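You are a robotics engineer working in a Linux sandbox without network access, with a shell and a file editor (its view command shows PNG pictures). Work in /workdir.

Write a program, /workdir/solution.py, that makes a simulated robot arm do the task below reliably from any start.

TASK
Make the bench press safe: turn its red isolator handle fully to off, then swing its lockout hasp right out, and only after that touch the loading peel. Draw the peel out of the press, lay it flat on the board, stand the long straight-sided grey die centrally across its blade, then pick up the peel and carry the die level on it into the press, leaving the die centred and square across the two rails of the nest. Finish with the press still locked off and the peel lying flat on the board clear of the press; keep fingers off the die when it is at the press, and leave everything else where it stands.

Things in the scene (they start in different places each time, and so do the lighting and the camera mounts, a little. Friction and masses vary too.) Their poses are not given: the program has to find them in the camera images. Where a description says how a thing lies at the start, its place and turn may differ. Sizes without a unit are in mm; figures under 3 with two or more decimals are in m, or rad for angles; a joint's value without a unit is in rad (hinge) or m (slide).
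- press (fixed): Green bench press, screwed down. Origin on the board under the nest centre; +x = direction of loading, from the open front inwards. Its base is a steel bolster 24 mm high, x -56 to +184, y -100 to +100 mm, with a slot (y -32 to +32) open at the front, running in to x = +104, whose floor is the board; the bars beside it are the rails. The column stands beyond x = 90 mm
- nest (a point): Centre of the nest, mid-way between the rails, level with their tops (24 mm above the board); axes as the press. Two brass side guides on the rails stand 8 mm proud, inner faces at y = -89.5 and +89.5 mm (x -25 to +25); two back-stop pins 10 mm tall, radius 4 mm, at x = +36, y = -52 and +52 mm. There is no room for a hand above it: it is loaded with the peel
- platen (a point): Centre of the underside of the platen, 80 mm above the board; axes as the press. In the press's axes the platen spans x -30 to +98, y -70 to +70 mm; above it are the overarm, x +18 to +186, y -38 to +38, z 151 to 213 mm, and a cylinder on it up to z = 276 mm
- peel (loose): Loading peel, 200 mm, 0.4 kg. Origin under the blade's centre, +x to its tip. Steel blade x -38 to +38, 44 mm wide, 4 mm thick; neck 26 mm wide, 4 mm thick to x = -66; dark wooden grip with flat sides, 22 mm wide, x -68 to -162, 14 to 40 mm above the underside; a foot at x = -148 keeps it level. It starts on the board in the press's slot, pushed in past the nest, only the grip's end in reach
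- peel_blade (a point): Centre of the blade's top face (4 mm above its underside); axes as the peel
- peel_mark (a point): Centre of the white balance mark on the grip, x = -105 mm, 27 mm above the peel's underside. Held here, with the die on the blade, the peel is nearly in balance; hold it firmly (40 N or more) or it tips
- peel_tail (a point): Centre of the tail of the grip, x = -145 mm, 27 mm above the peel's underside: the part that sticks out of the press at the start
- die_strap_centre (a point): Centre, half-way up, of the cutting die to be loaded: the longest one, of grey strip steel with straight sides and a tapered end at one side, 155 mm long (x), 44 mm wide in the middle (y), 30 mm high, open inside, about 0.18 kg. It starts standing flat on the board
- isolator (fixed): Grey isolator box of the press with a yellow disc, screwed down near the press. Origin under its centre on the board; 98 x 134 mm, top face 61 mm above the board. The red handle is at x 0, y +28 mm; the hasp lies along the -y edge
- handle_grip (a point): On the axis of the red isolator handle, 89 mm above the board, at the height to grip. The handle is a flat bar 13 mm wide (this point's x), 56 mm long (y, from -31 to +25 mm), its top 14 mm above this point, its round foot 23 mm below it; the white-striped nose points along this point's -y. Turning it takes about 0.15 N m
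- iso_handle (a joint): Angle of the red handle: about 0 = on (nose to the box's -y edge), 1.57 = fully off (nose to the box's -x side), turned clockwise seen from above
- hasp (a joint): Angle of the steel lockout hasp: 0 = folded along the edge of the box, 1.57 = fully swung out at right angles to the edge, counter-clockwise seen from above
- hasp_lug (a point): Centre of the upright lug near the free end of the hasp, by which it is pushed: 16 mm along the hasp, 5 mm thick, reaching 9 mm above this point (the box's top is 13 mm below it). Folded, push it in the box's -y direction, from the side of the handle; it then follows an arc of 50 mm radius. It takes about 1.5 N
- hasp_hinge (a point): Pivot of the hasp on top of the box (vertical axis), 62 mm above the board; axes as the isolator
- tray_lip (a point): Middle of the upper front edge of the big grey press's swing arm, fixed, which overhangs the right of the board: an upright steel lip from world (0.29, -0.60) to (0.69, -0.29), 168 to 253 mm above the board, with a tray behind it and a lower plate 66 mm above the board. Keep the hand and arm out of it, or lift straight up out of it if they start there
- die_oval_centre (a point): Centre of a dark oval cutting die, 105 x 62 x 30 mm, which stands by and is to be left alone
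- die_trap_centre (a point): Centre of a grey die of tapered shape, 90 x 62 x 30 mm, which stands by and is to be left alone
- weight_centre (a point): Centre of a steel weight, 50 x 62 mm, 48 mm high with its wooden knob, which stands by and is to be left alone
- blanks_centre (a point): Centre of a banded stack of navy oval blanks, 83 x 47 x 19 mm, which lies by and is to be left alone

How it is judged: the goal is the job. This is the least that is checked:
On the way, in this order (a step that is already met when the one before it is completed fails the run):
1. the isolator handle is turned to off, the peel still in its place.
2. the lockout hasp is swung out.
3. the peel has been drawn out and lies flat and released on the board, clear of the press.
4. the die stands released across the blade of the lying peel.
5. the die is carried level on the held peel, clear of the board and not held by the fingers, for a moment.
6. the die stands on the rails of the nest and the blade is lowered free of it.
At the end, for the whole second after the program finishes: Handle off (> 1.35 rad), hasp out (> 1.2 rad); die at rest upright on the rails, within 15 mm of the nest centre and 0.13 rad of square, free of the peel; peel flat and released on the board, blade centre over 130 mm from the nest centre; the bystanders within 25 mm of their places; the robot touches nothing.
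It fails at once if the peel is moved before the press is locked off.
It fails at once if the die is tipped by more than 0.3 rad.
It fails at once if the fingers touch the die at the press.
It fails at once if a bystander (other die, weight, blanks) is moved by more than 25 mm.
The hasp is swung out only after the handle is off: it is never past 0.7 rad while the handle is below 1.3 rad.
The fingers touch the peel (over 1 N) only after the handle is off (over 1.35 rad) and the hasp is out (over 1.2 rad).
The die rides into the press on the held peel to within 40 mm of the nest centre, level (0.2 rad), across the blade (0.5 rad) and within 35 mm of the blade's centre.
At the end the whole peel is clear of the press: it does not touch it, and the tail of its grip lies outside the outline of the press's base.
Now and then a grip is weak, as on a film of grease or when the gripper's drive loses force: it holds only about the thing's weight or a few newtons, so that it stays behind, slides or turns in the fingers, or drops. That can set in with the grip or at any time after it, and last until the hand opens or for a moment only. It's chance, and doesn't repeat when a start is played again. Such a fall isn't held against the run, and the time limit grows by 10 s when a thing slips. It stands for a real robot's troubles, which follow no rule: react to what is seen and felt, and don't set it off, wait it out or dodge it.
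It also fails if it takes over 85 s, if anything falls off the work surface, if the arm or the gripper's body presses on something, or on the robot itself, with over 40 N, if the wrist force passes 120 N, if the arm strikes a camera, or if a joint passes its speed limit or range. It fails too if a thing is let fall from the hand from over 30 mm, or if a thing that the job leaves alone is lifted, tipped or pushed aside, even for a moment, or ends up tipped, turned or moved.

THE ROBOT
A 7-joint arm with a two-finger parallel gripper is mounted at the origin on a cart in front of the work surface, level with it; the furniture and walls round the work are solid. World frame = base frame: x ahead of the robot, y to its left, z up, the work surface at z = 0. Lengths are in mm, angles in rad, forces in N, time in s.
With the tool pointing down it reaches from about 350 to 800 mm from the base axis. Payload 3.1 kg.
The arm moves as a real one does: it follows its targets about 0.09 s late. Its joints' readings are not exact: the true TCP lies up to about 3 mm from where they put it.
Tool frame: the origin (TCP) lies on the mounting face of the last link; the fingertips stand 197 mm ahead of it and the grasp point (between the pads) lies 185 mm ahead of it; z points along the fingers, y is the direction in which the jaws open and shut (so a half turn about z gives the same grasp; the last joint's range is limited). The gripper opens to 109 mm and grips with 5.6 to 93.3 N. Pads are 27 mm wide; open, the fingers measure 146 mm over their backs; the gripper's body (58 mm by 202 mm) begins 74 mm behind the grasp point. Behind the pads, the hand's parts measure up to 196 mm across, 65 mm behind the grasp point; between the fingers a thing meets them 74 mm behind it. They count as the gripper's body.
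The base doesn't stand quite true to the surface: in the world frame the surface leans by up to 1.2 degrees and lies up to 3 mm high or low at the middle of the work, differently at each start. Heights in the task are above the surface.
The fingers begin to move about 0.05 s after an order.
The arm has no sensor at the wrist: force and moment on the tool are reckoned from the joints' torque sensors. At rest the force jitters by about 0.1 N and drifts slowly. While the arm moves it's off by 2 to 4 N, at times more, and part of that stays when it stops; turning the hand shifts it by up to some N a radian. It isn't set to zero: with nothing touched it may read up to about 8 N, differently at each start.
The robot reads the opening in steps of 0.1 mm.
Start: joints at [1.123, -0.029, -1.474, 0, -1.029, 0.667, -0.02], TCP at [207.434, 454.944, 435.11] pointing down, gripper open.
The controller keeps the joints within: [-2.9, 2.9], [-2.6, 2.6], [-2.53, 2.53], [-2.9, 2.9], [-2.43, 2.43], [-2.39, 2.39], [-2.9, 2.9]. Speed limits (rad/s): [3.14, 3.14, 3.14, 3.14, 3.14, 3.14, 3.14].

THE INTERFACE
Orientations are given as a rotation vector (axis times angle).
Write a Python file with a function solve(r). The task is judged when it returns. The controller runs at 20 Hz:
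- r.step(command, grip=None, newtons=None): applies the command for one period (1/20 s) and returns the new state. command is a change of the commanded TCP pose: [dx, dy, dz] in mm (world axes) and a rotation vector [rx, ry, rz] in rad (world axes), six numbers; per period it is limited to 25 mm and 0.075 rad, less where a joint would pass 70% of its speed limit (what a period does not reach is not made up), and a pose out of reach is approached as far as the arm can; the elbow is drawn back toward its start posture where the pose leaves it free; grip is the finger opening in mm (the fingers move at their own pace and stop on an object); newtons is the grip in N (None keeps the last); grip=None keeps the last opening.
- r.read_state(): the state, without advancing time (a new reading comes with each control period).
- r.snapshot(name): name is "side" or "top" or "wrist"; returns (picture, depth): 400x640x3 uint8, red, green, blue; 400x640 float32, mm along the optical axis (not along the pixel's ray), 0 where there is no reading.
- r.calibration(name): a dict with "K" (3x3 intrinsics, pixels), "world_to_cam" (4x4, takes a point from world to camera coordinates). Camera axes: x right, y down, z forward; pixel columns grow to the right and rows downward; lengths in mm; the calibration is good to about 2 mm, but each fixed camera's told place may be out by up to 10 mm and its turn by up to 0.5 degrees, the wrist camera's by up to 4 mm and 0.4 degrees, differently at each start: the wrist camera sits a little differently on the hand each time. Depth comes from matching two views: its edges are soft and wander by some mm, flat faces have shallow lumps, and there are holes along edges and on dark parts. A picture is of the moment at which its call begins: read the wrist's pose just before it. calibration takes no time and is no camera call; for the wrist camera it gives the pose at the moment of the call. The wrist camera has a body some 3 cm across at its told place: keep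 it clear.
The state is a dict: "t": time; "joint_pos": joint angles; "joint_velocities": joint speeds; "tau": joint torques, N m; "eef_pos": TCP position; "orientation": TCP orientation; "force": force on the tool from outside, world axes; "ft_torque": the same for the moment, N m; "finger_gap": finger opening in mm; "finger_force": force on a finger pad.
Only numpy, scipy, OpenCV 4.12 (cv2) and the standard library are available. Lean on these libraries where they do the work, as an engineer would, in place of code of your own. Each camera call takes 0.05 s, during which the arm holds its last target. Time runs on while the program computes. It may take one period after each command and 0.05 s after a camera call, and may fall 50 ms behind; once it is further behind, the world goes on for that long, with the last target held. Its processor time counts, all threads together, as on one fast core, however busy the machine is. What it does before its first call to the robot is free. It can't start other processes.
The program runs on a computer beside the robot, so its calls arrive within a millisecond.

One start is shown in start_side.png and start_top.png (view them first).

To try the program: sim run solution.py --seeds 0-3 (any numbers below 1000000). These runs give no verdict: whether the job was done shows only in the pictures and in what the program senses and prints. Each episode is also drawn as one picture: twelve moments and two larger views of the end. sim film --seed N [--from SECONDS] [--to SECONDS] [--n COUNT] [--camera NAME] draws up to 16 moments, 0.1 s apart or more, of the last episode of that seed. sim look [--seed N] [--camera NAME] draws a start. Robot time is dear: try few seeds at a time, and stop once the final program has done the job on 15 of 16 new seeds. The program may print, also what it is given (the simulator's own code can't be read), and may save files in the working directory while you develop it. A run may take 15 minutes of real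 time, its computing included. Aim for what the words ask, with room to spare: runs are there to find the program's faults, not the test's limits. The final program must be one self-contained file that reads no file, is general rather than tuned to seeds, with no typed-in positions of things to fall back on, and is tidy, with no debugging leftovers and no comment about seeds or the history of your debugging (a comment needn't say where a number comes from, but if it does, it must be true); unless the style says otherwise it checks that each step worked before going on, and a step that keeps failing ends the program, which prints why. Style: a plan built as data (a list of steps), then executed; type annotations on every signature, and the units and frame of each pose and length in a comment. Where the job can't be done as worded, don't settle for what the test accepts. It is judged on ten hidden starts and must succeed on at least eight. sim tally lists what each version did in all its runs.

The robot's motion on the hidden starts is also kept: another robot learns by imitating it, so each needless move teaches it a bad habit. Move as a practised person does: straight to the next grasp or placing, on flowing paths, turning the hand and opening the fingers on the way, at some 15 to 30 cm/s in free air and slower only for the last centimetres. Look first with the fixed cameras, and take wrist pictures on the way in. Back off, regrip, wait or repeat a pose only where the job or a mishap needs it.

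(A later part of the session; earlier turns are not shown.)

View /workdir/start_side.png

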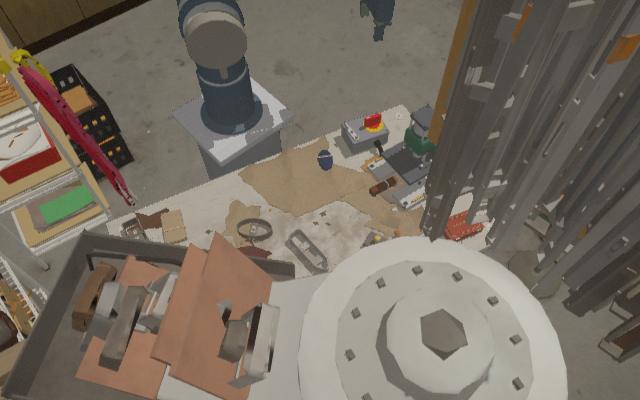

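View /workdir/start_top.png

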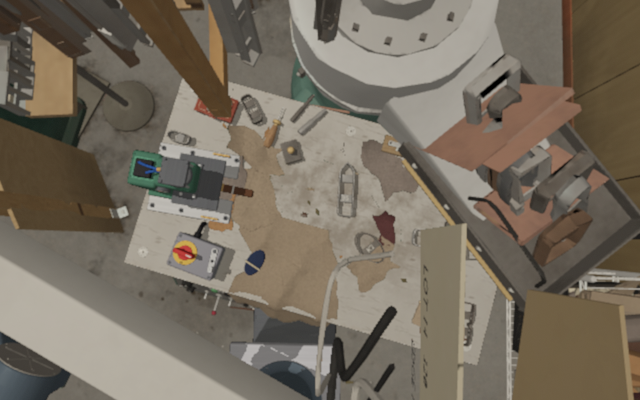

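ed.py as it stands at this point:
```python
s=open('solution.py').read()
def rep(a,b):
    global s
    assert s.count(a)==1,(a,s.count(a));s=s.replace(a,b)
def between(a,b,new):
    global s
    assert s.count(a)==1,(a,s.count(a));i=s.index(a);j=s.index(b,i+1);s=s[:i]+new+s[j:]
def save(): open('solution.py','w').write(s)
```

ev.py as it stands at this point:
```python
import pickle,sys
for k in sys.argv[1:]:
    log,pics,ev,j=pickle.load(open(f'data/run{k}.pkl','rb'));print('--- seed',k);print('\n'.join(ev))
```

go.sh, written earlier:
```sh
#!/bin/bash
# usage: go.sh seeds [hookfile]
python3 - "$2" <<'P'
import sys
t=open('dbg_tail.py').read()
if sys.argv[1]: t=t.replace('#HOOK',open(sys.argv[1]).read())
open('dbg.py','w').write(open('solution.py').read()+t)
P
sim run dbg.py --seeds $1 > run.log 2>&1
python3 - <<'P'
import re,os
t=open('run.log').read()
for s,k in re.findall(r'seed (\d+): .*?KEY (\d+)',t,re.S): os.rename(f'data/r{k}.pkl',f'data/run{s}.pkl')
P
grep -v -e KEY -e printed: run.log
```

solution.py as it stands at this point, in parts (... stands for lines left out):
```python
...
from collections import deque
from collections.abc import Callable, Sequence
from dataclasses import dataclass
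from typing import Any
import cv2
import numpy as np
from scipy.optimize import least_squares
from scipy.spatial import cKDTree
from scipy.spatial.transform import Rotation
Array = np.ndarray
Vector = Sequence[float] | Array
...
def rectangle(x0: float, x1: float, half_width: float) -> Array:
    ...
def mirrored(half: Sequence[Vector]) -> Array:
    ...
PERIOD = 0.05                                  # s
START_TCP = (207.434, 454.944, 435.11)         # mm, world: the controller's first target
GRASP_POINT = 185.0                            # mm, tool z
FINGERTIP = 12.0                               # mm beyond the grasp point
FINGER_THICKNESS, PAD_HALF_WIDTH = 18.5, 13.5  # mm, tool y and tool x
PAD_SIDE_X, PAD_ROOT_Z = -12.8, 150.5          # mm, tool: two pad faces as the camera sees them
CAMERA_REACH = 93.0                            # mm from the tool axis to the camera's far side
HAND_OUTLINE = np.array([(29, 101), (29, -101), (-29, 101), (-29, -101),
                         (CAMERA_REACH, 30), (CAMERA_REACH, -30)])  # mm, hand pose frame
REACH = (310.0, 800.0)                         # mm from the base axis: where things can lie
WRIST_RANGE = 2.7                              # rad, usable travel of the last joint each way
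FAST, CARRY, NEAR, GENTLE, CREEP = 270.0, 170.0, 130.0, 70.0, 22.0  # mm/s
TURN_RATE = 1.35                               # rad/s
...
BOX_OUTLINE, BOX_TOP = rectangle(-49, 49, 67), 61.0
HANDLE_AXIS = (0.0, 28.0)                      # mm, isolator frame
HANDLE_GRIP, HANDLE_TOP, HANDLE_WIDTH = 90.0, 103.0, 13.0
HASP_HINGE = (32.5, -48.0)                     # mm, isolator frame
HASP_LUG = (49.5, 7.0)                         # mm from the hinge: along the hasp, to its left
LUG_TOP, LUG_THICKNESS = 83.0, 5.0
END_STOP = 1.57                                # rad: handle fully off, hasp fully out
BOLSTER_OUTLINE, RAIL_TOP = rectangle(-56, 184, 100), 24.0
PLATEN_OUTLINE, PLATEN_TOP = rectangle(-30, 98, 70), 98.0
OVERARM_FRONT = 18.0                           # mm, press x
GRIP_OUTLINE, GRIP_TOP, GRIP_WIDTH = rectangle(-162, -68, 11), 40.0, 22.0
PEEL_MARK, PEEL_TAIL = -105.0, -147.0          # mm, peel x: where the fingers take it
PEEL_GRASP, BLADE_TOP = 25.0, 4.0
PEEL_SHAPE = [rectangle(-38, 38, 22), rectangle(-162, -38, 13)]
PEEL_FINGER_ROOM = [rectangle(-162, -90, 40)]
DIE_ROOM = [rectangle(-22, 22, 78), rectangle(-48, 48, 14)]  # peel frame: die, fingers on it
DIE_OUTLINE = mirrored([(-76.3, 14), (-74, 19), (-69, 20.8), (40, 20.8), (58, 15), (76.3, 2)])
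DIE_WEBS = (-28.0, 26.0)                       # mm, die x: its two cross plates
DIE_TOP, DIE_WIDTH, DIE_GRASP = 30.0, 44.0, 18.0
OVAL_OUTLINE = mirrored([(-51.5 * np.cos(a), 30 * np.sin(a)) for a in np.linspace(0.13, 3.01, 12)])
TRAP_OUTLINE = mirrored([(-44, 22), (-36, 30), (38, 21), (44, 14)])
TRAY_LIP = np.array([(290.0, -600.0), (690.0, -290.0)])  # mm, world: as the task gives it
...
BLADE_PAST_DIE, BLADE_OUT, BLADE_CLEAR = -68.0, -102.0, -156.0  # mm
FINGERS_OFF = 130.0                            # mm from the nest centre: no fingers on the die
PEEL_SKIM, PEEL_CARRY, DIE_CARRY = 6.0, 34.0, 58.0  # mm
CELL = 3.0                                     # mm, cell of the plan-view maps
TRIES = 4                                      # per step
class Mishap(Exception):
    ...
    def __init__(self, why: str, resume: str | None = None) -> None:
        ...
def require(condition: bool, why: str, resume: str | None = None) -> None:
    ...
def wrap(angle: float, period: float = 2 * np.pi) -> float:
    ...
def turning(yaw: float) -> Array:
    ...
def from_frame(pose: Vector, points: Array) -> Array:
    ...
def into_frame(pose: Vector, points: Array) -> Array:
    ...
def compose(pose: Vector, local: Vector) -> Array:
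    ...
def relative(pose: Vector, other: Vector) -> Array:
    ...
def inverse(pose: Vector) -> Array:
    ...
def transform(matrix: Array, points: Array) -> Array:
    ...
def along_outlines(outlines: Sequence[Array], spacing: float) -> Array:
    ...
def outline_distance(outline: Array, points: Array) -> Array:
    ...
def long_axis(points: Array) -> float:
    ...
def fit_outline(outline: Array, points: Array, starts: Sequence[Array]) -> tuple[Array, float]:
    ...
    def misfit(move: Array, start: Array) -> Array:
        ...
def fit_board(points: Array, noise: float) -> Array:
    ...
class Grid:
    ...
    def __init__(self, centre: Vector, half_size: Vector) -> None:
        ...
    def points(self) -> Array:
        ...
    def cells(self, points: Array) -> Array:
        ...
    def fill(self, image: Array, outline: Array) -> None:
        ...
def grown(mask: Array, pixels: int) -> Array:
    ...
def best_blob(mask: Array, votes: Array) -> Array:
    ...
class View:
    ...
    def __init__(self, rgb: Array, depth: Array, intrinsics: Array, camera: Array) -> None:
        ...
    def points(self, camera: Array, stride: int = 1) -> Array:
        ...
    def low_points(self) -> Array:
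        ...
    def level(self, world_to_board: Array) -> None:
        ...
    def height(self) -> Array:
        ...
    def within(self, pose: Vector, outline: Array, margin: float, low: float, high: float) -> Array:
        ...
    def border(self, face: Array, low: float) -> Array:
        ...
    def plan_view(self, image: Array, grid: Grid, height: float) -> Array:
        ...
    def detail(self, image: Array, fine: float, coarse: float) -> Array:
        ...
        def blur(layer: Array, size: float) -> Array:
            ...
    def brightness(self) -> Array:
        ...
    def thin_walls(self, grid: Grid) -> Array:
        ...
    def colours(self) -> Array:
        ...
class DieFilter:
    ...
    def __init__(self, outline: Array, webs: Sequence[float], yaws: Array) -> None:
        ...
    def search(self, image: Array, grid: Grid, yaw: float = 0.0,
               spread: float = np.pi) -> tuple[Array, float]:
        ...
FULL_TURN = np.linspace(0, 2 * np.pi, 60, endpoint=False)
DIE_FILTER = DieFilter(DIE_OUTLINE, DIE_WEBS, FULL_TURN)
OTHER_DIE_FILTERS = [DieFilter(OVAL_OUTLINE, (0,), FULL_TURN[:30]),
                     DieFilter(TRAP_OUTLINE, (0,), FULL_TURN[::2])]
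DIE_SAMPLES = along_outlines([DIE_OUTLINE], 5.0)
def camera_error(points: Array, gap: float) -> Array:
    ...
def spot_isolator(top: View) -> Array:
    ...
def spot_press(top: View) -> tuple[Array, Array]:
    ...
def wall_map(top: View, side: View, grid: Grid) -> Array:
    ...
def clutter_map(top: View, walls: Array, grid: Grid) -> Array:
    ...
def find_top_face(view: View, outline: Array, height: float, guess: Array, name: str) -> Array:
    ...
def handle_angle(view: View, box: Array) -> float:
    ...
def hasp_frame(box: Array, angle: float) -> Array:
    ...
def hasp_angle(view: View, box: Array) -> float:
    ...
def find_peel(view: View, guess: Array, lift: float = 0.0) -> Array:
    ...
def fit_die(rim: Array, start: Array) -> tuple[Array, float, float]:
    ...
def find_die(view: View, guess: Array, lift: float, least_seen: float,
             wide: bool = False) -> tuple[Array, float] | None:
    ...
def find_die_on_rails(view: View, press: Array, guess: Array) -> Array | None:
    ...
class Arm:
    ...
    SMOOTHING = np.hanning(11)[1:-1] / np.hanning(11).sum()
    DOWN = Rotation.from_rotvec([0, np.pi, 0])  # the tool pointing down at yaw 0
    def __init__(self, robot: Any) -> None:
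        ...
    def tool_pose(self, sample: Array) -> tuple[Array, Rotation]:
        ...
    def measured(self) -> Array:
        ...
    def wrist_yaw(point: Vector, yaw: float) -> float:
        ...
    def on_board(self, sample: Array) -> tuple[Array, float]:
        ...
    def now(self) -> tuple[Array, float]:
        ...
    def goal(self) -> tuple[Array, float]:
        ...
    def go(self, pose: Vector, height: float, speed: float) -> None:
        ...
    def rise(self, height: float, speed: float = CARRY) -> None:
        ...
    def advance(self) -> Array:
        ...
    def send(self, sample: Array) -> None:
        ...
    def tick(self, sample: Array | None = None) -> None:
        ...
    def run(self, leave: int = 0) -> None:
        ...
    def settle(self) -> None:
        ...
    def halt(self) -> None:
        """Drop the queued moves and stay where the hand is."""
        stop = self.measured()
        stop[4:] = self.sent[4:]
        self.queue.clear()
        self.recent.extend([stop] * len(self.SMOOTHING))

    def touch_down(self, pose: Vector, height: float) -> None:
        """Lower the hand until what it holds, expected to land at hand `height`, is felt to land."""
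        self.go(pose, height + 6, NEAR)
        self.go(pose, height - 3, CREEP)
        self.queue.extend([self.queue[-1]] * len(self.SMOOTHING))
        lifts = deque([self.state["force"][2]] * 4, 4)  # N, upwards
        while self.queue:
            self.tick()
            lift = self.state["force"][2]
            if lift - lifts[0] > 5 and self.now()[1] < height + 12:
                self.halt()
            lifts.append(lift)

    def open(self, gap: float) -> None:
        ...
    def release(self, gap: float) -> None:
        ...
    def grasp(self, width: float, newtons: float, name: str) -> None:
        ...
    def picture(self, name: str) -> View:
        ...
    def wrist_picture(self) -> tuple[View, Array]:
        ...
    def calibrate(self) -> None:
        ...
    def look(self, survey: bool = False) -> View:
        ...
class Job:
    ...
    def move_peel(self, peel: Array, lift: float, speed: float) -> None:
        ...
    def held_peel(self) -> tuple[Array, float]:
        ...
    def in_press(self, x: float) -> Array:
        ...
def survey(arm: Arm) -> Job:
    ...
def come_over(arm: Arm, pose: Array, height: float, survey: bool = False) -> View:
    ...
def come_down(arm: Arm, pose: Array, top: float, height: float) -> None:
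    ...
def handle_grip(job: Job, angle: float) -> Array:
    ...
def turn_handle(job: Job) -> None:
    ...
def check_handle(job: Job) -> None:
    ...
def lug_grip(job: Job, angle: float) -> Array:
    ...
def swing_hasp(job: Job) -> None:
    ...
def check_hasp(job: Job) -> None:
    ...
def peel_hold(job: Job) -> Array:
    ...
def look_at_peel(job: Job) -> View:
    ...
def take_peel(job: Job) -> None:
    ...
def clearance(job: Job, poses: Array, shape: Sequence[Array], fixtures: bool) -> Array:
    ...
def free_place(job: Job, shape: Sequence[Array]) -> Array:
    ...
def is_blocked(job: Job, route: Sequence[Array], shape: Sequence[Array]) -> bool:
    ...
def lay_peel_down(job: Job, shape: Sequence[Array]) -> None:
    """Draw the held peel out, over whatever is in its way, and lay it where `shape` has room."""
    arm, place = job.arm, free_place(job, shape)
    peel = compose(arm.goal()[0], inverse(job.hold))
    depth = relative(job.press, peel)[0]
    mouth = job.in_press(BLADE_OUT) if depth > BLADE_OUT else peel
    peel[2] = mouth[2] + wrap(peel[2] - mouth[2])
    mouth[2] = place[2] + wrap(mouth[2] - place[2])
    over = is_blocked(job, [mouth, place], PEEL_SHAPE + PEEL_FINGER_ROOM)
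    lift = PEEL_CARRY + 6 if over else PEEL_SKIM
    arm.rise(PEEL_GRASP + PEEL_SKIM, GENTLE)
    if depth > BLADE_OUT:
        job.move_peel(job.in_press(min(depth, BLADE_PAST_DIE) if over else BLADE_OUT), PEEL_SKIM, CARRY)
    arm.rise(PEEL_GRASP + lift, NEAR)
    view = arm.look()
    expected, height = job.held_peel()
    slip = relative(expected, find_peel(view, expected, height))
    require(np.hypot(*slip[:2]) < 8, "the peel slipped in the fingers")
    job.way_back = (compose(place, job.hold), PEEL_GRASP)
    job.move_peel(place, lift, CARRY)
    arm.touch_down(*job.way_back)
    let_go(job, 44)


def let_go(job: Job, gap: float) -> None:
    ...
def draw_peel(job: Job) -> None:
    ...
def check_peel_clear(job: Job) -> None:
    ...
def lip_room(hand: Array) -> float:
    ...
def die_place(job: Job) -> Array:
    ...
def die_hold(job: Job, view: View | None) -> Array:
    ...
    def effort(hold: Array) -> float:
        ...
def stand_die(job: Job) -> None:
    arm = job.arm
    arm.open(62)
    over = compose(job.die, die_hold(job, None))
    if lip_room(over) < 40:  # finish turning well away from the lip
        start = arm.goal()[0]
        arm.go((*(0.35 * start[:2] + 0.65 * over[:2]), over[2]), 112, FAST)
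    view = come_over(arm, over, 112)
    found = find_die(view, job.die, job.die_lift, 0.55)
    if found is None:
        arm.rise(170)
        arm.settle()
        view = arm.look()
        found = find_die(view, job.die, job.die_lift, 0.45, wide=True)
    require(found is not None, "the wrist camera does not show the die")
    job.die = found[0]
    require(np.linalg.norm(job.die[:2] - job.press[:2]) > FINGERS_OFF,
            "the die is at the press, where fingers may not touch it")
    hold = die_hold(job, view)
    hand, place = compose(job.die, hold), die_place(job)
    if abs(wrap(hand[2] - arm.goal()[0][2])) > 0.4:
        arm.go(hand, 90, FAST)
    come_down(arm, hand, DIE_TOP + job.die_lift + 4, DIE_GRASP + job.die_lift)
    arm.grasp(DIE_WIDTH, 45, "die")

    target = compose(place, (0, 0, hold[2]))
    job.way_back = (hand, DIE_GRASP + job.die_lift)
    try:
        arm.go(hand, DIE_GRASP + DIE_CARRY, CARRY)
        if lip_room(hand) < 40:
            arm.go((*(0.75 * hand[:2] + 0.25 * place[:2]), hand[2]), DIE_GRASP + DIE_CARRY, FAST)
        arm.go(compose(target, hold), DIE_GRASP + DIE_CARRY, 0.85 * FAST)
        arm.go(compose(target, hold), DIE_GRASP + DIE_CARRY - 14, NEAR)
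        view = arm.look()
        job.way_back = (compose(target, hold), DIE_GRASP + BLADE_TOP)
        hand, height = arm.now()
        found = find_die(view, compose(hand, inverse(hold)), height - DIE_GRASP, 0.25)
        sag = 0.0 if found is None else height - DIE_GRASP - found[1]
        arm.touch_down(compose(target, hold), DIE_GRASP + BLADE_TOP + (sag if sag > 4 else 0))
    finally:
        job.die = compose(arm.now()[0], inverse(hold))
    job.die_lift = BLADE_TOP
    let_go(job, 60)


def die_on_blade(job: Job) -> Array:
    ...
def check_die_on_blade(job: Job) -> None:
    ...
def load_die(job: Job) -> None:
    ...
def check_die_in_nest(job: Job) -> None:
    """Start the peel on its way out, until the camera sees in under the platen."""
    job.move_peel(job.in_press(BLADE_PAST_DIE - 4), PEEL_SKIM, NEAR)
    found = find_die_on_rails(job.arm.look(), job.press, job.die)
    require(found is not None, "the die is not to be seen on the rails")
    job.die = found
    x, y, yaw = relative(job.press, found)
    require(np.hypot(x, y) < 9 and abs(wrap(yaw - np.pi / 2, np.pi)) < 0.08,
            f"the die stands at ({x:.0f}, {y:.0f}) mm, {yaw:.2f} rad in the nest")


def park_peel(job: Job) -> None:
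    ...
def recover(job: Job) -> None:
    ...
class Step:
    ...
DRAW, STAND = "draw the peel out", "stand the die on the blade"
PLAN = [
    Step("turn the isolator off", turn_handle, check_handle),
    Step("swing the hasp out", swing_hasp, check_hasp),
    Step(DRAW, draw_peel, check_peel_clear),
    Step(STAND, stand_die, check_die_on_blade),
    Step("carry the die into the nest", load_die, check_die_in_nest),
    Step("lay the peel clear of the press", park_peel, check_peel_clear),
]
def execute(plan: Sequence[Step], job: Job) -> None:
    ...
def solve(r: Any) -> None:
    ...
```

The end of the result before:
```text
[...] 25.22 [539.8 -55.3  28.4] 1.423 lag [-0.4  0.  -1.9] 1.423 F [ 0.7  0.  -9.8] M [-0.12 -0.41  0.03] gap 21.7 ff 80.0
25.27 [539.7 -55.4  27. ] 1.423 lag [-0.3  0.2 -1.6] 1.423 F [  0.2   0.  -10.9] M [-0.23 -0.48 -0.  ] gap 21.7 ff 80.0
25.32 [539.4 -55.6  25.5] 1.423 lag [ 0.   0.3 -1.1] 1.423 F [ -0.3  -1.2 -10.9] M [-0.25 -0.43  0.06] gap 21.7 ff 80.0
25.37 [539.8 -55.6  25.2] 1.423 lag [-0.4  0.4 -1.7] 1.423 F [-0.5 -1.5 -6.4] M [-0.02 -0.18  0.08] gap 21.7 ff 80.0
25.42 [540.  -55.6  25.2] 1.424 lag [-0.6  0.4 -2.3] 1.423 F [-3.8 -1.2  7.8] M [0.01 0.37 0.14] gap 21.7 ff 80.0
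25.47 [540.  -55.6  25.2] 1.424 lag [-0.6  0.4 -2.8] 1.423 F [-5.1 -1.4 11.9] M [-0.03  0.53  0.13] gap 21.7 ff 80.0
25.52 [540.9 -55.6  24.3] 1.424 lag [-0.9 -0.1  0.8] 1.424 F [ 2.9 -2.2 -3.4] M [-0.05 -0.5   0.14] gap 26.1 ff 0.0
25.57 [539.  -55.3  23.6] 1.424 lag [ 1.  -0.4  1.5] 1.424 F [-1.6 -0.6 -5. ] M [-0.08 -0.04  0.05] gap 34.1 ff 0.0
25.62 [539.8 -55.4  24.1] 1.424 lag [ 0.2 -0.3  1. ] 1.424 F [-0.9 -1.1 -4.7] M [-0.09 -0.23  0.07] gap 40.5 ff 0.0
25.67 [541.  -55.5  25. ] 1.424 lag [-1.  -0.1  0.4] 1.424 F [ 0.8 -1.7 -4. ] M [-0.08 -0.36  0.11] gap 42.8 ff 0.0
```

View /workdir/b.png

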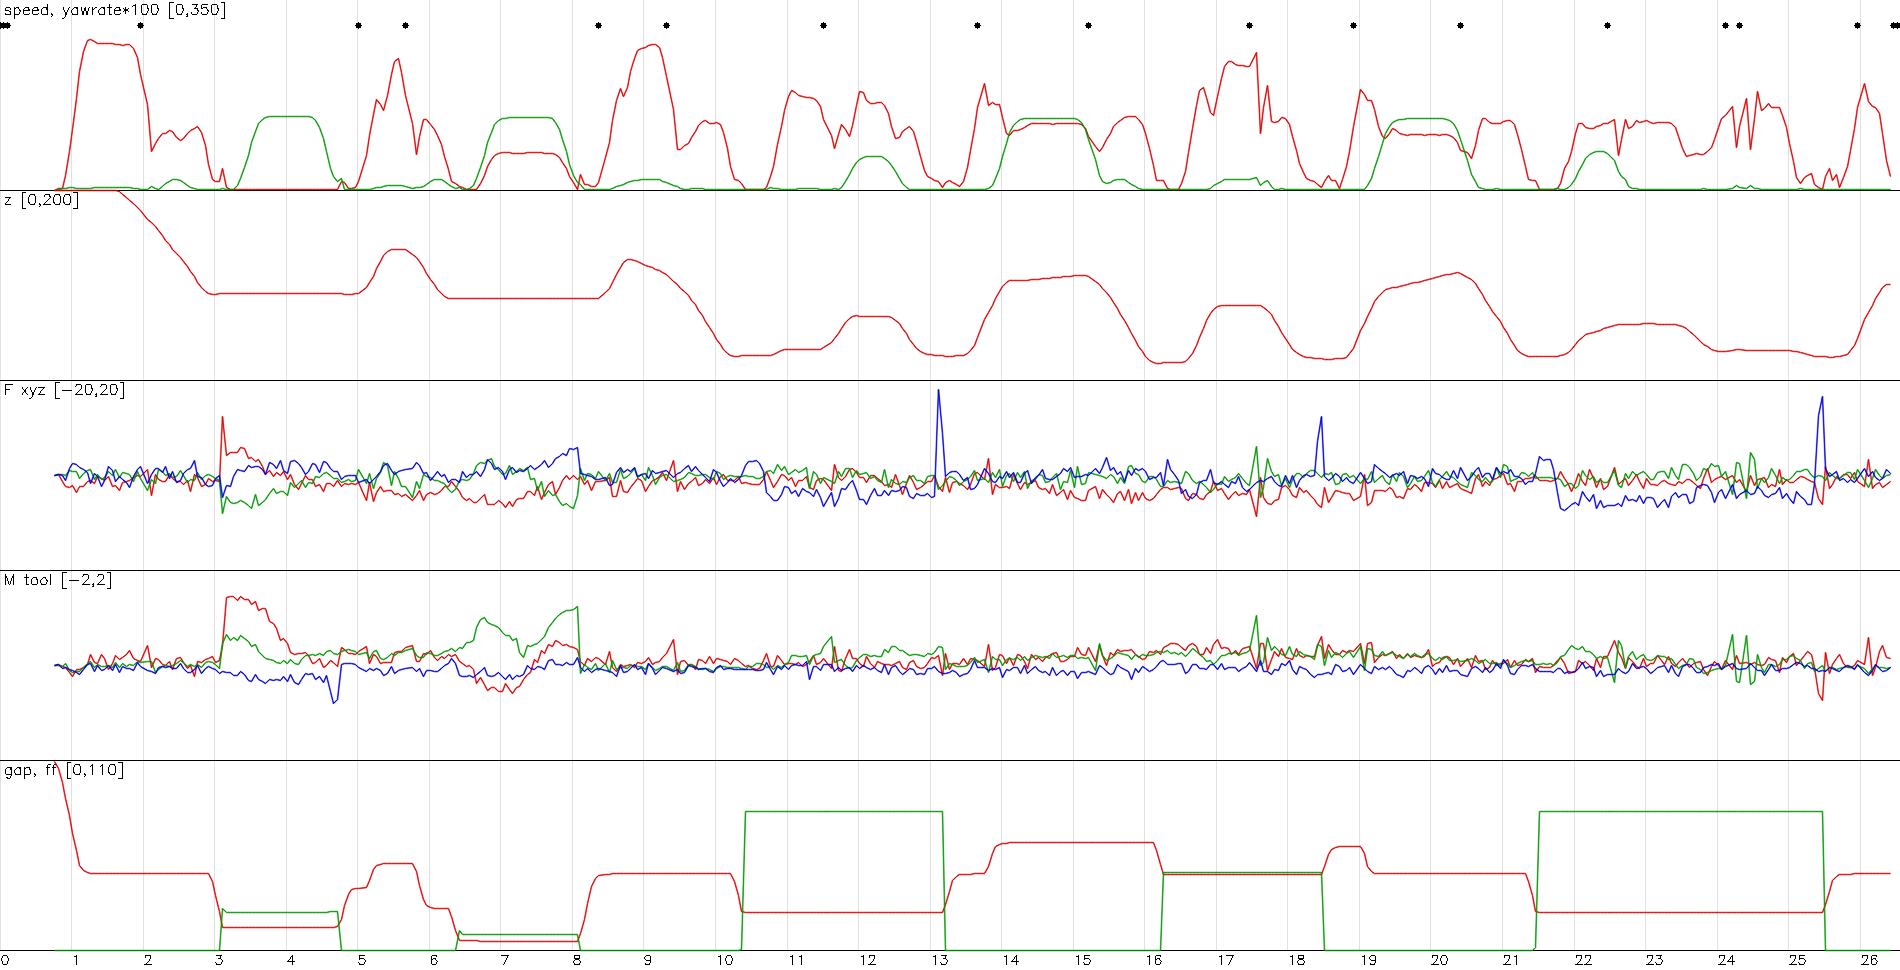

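```bash
cd /workdir; python3 - <<'E'
from ed import *
rep('''    job.move_peel(job.in_press(BLADE_PAST_DIE - 4), PEEL_SKIM, NEAR)
''','''    job.move_peel(job.in_press(BLADE_PAST_DIE / 2), PEEL_SKIM, NEAR)
    job.move_peel(job.in_press(BLADE_PAST_DIE - 4), PEEL_SKIM, 1.2 * GENTLE)
''')
rep('''    arm.rise(PEEL_GRASP + lift, NEAR)
    view = arm.look()
    expected, height = job.held_peel()
    slip = relative(expected, find_peel(view, expected, height))
    require(np.hypot(*slip[:2]) < 8, "the peel slipped in the fingers")
''','''    if over:
        arm.rise(PEEL_GRASP + lift, NEAR)
        view = arm.look()
        expected, height = job.held_peel()
        slip = relative(expected, find_peel(view, expected, height))
        require(np.hypot(*slip[:2]) < 8, "the peel slipped in the fingers")
''')
rep('DIE_GRASP + DIE_CARRY - 14, NEAR)','DIE_GRASP + DIE_CARRY - 26, 0.8 * NEAR)')
rep('DIE_GRASP + BLADE_TOP + (sag if sag > 4 else 0))','DIE_GRASP + BLADE_TOP, early=max(sag - 2, 0))')
rep('''    def touch_down(self, pose: Vector, height: float) -> None:
        """Lower the hand until what it holds, expected to land at hand `height`, is felt to land."""
        self.go(pose, height + 6, NEAR)
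''','''    def touch_down(self, pose: Vector, height: float, early: float = 0.0) -> None:
        """Lower what the hand holds until it is felt to land: at hand `height`, or `early` mm sooner."""
        self.go(pose, min(height + early + 6, self.goal()[1]), NEAR)
''')
rep('self.now()[1] < height + 12:','self.now()[1] < height + early + 10:')
rep('if lift - lifts[0] > 5 and','if lift - lifts[0] > 6 and')
save()
E
time ./go.sh 16,0,6,22; python3 ev.py 16 0 6 22
```

```text
seed 16: ran (29.28 s, 0.63 s of it while the program computed)
  peaks (forces smoothed over 0.04 s; joint_speed as a share of its limit): {'wrist_N': 19.37, 'joint_speed': 0.53}
    15.4 s, stand the die on the blade: the fingers lost what they held
    Done after 27.4 s.
seed 0: ran (29.22 s, 0.38 s of it while the program computed)
  peaks (forces smoothed over 0.04 s; joint_speed as a share of its limit): {'wrist_N': 12.04, 'joint_speed': 0.47}
    Done after 27.3 s.
seed 6: ran (28.45 s, 0.55 s of it while the program computed)
  peaks (forces smoothed over 0.04 s; joint_speed as a share of its limit): {'wrist_N': 12.46, 'joint_speed': 0.47}
    Done after 26.6 s.
seed 22: ran (27.12 s, 0.37 s of it while the program computed)
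  peaks (forces smoothed over 0.04 s; joint_speed as a share of its limit): {'wrist_N': 18.98, 'joint_speed': 0.47}
    Done after 25.3 s.
seed 0 drawn, picture: /workdir/pics/film_31_0.png
seed 6 drawn, picture: /workdir/pics/film_31_6.png
seed 16 drawn, picture: /workdir/pics/film_31_16.png
seed 22 drawn, picture: /workdir/pics/film_31_22.png
4 run
--- seed 16
survey ([381.4 215.4 0.078], [591.2 205.4 1.560], [591.7 256.1 1.560], [623.0 -216.0 4.189], [2.267 -0.052 -0.857])
0.00 == turn_handle
2.08 find_top_face [384.5 220.4 0.048]
2.08 handle_angle 0.095
4.93 == check_handle
5.13 handle_angle 1.580
5.13 == swing_hasp
5.78 hasp_angle -0.063
8.38 == check_hasp
8.58 hasp_angle 1.471
8.58 == draw_peel
9.53 find_peel [595.6 258.9 1.560] | [-2.214 -0.000 0.000]
9.53 find_top_face [592.6 209.2 1.510]
10.68 free_place [583.1 53.5 1.510] | [-156.0 0.000 0.000]
10.68 is_blocked False
12.63 == check_peel_clear
13.03 find_peel [583.2 55.4 1.509] | [2.143 0.000 0.000]
13.03 == stand_die
13.03 die_hold [-33.0 0.000 3.142]
13.83 fit_die ([628.5 -205.6 4.149], -2.182, 0.805)
13.83 die_hold [-33.0 0.000 3.142]
15.93 == stand_die
15.93 die_hold [-33.0 0.000 3.142]
16.33 fit_die ([626.7 -204.9 4.137], -2.285, 0.792)
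16.33 die_hold [-33.0 0.000 3.142]
19.03 fit_die ([584.5 34.5 3.177], 59.507, 0.390)
20.03 == check_die_on_blade
20.38 fit_die ([583.9 55.8 3.086], 4.740, 0.558)
20.38 die_on_blade [0.435 -0.723 0.007]
20.38 == load_die
21.88 find_peel [583.2 55.3 1.509] | [-0.111 -0.000 0.000]
21.88 find_die_on_rails None | None
21.88 fit_die ([582.8 55.1 3.081], 3.535, 1.000)
21.88 die_on_blade [-0.218 0.402 0.002]
23.03 is_blocked False
23.78 fit_die ([583.9 84.1 3.078], 32.734, 1.000)
24.93 == check_die_in_nest
25.63 fit_die ([589.2 208.5 3.086], 26.032, 0.312)
25.63 find_die_on_rails [589.2 208.5 3.086] | [-0.872 3.268 1.576]
25.63 == park_peel
25.63 free_place [583.1 53.5 1.510] | [-156.0 0.000 0.000]
25.63 is_blocked False
27.03 == check_peel_clear
27.43 find_peel [583.4 53.0 1.510] | [-0.217 -0.000 0.000]
--- seed 0
survey ([398.9 258.4 -0.420], [602.9 212.6 1.400], [610.9 258.8 1.400], [563.0 -240.0 6.074], [1.858 -1.933 -0.978])
0.00 == turn_handle
1.77 find_top_face [384.0 257.5 -0.425]
1.77 handle_angle 0.066
4.62 == check_handle
4.83 handle_angle 1.559
4.83 == swing_hasp
5.47 hasp_angle 0.042
8.03 == check_hasp
8.22 hasp_angle 1.596
8.22 == draw_peel
9.28 find_peel [602.4 254.7 1.403] | [-2.058 -6.595 0.002]
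9.28 find_top_face [594.7 201.6 1.411]
10.43 free_place [555.0 50.0 1.011] | [-156.0 15.0 -0.400]
10.43 is_blocked True
11.53 find_peel [584.1 139.4 1.408] | [-3.171 0.000 0.000]
13.32 == check_peel_clear
13.72 find_peel [554.5 47.6 1.010] | [-2.654 -0.000 0.000]
13.72 == stand_die
13.72 die_hold [-3.000 0.000 0.000]
15.18 fit_die ([556.1 -240.1 6.091], -0.545, 1.000)
15.18 die_hold [9.0 0.000 0.000]
18.12 fit_die ([555.3 29.7 5.739], 59.581, 0.442)
19.12 == check_die_on_blade
19.48 fit_die ([558.3 47.3 5.701], 4.876, 0.584)
19.48 die_on_blade [1.744 -3.340 -0.021]
19.48 == load_die
20.98 find_peel [554.9 48.2 1.010] | [0.718 0.000 0.000]
20.98 find_die_on_rails None | None
20.98 fit_die ([553.3 47.7 5.732], 3.979, 1.000)
20.98 die_on_blade [-1.203 1.088 0.010]
22.12 is_blocked False
23.02 fit_die ([572.5 82.6 6.021], 34.907, 1.000)
24.18 == check_die_in_nest
24.88 fit_die ([596.9 200.4 -0.172], 25.517, 0.338)
24.88 find_die_on_rails [596.9 200.4 -0.172] | [-0.842 -2.328 -1.583]
24.88 == park_peel
24.88 free_place [569.8 47.6 0.911] | [-156.0 -0.000 -0.500]
24.88 is_blocked True
25.23 find_peel [583.0 132.6 1.409] | [-0.237 -0.000 0.000]
26.93 == check_peel_clear
27.32 find_peel [571.1 46.8 0.910] | [-0.190 -0.000 0.000]
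--- seed 6
survey ([396.2 238.0 0.108], [587.9 210.1 1.532], [590.1 265.8 1.532], [383.0 -288.0 2.723], [0.000 -1.941 -2.330])
0.00 == turn_handle
2.00 find_top_face [396.0 239.3 0.121]
2.00 handle_angle 0.099
4.80 == check_handle
5.00 handle_angle 1.582
5.00 == swing_hasp
5.65 hasp_angle -0.001
8.20 == check_hasp
8.40 hasp_angle 1.522
8.40 == draw_peel
9.25 find_peel [596.7 260.2 1.460] | [-6.636 -7.5 -0.072]
9.25 find_top_face [590.4 205.0 1.517]
10.40 free_place [582.1 49.2 1.517] | [-156.0 0.000 0.000]
10.40 is_blocked False
12.65 == check_peel_clear
13.05 find_peel [582.9 47.3 1.518] | [-1.742 0.000 0.000]
13.05 == stand_die
13.05 die_hold [-3.000 0.000 3.142]
14.80 fit_die ([383.0 -280.4 2.721], -2.661, 0.974)
14.80 die_hold [-3.000 0.000 3.142]
18.15 fit_die ([571.2 31.1 3.060], 55.689, 0.558)
19.15 == check_die_on_blade
19.50 fit_die ([583.9 47.3 3.101], 4.744, 0.701)
19.50 die_on_blade [0.075 -0.976 0.012]
19.50 == load_die
21.00 find_peel [582.9 47.5 1.518] | [0.220 0.000 0.000]
21.00 find_die_on_rails None | None
21.00 fit_die ([583.0 46.7 3.083], 3.772, 1.000)
21.00 die_on_blade [-0.819 -0.152 -0.006]
22.15 is_blocked False
22.90 fit_die ([584.2 78.4 3.087], 32.489, 1.000)
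24.05 == check_die_in_nest
24.75 fit_die ([588.8 204.1 3.099], 25.707, 0.312)
24.75 find_die_on_rails [588.8 204.1 3.099] | [-0.963 1.519 1.582]
24.75 == park_peel
24.75 free_place [582.1 49.2 1.517] | [-156.0 0.000 0.000]
24.75 is_blocked False
26.20 == check_peel_clear
26.60 find_peel [582.8 47.8 1.518] | [-1.141 -0.000 0.000]
--- seed 22
survey ([377.2 190.2 -0.214], [579.8 200.4 1.612], [577.8 249.3 1.612], [491.0 -198.0 0.838], [0.820 -0.946 1.514])
0.00 == turn_handle
1.92 find_top_face [378.5 190.1 -0.183]
1.92 handle_angle 0.089
4.77 == check_handle
4.97 handle_angle 1.553
4.97 == swing_hasp
5.62 hasp_angle 0.090
8.12 == check_hasp
8.32 hasp_angle 1.479
8.32 == draw_peel
9.32 find_peel [578.3 247.2 1.612] | [-2.158 0.000 0.000]
9.32 find_top_face [581.9 198.5 1.609]
10.47 free_place [587.8 42.6 1.709] | [-156.0 -0.000 0.100]
10.47 is_blocked False
12.67 == check_peel_clear
13.07 find_peel [589.0 38.7 1.709] | [-3.611 0.000 0.000]
13.07 == stand_die
13.07 die_hold [-3.000 0.000 0.000]
14.02 fit_die ([492.6 -193.8 0.780], -2.027, 0.844)
14.02 die_hold [-3.000 0.000 0.000]
16.77 fit_die ([581.0 19.4 0.183], 59.249, 0.481)
17.77 == check_die_on_blade
18.12 fit_die ([590.3 38.9 0.130], 4.025, 0.636)
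18.12 die_on_blade [0.038 -1.353 -0.008]
18.12 == load_die
19.62 find_peel [588.6 41.5 1.709] | [2.843 -0.000 0.000]
19.62 find_die_on_rails None | None
19.62 fit_die ([590.8 37.9 0.144], 3.916, 1.000)
19.62 die_on_blade [-3.863 -1.726 0.006]
20.77 is_blocked False
21.57 fit_die ([586.4 72.3 0.077], 34.594, 1.000)
22.72 == check_die_in_nest
23.42 fit_die ([585.4 197.6 0.035], 25.695, 0.299)
23.42 find_die_on_rails [585.4 197.6 0.035] | [-1.066 -3.436 -1.574]
23.42 == park_peel
23.42 free_place [587.8 42.6 1.609] | [-156.0 -0.000 0.000]
23.42 is_blocked False
24.87 == check_peel_clear
25.27 find_peel [589.0 39.6 1.609] | [-2.829 0.000 0.000]

real	2m5.797s
user	0m0.066s
sys	0m0.024s
```

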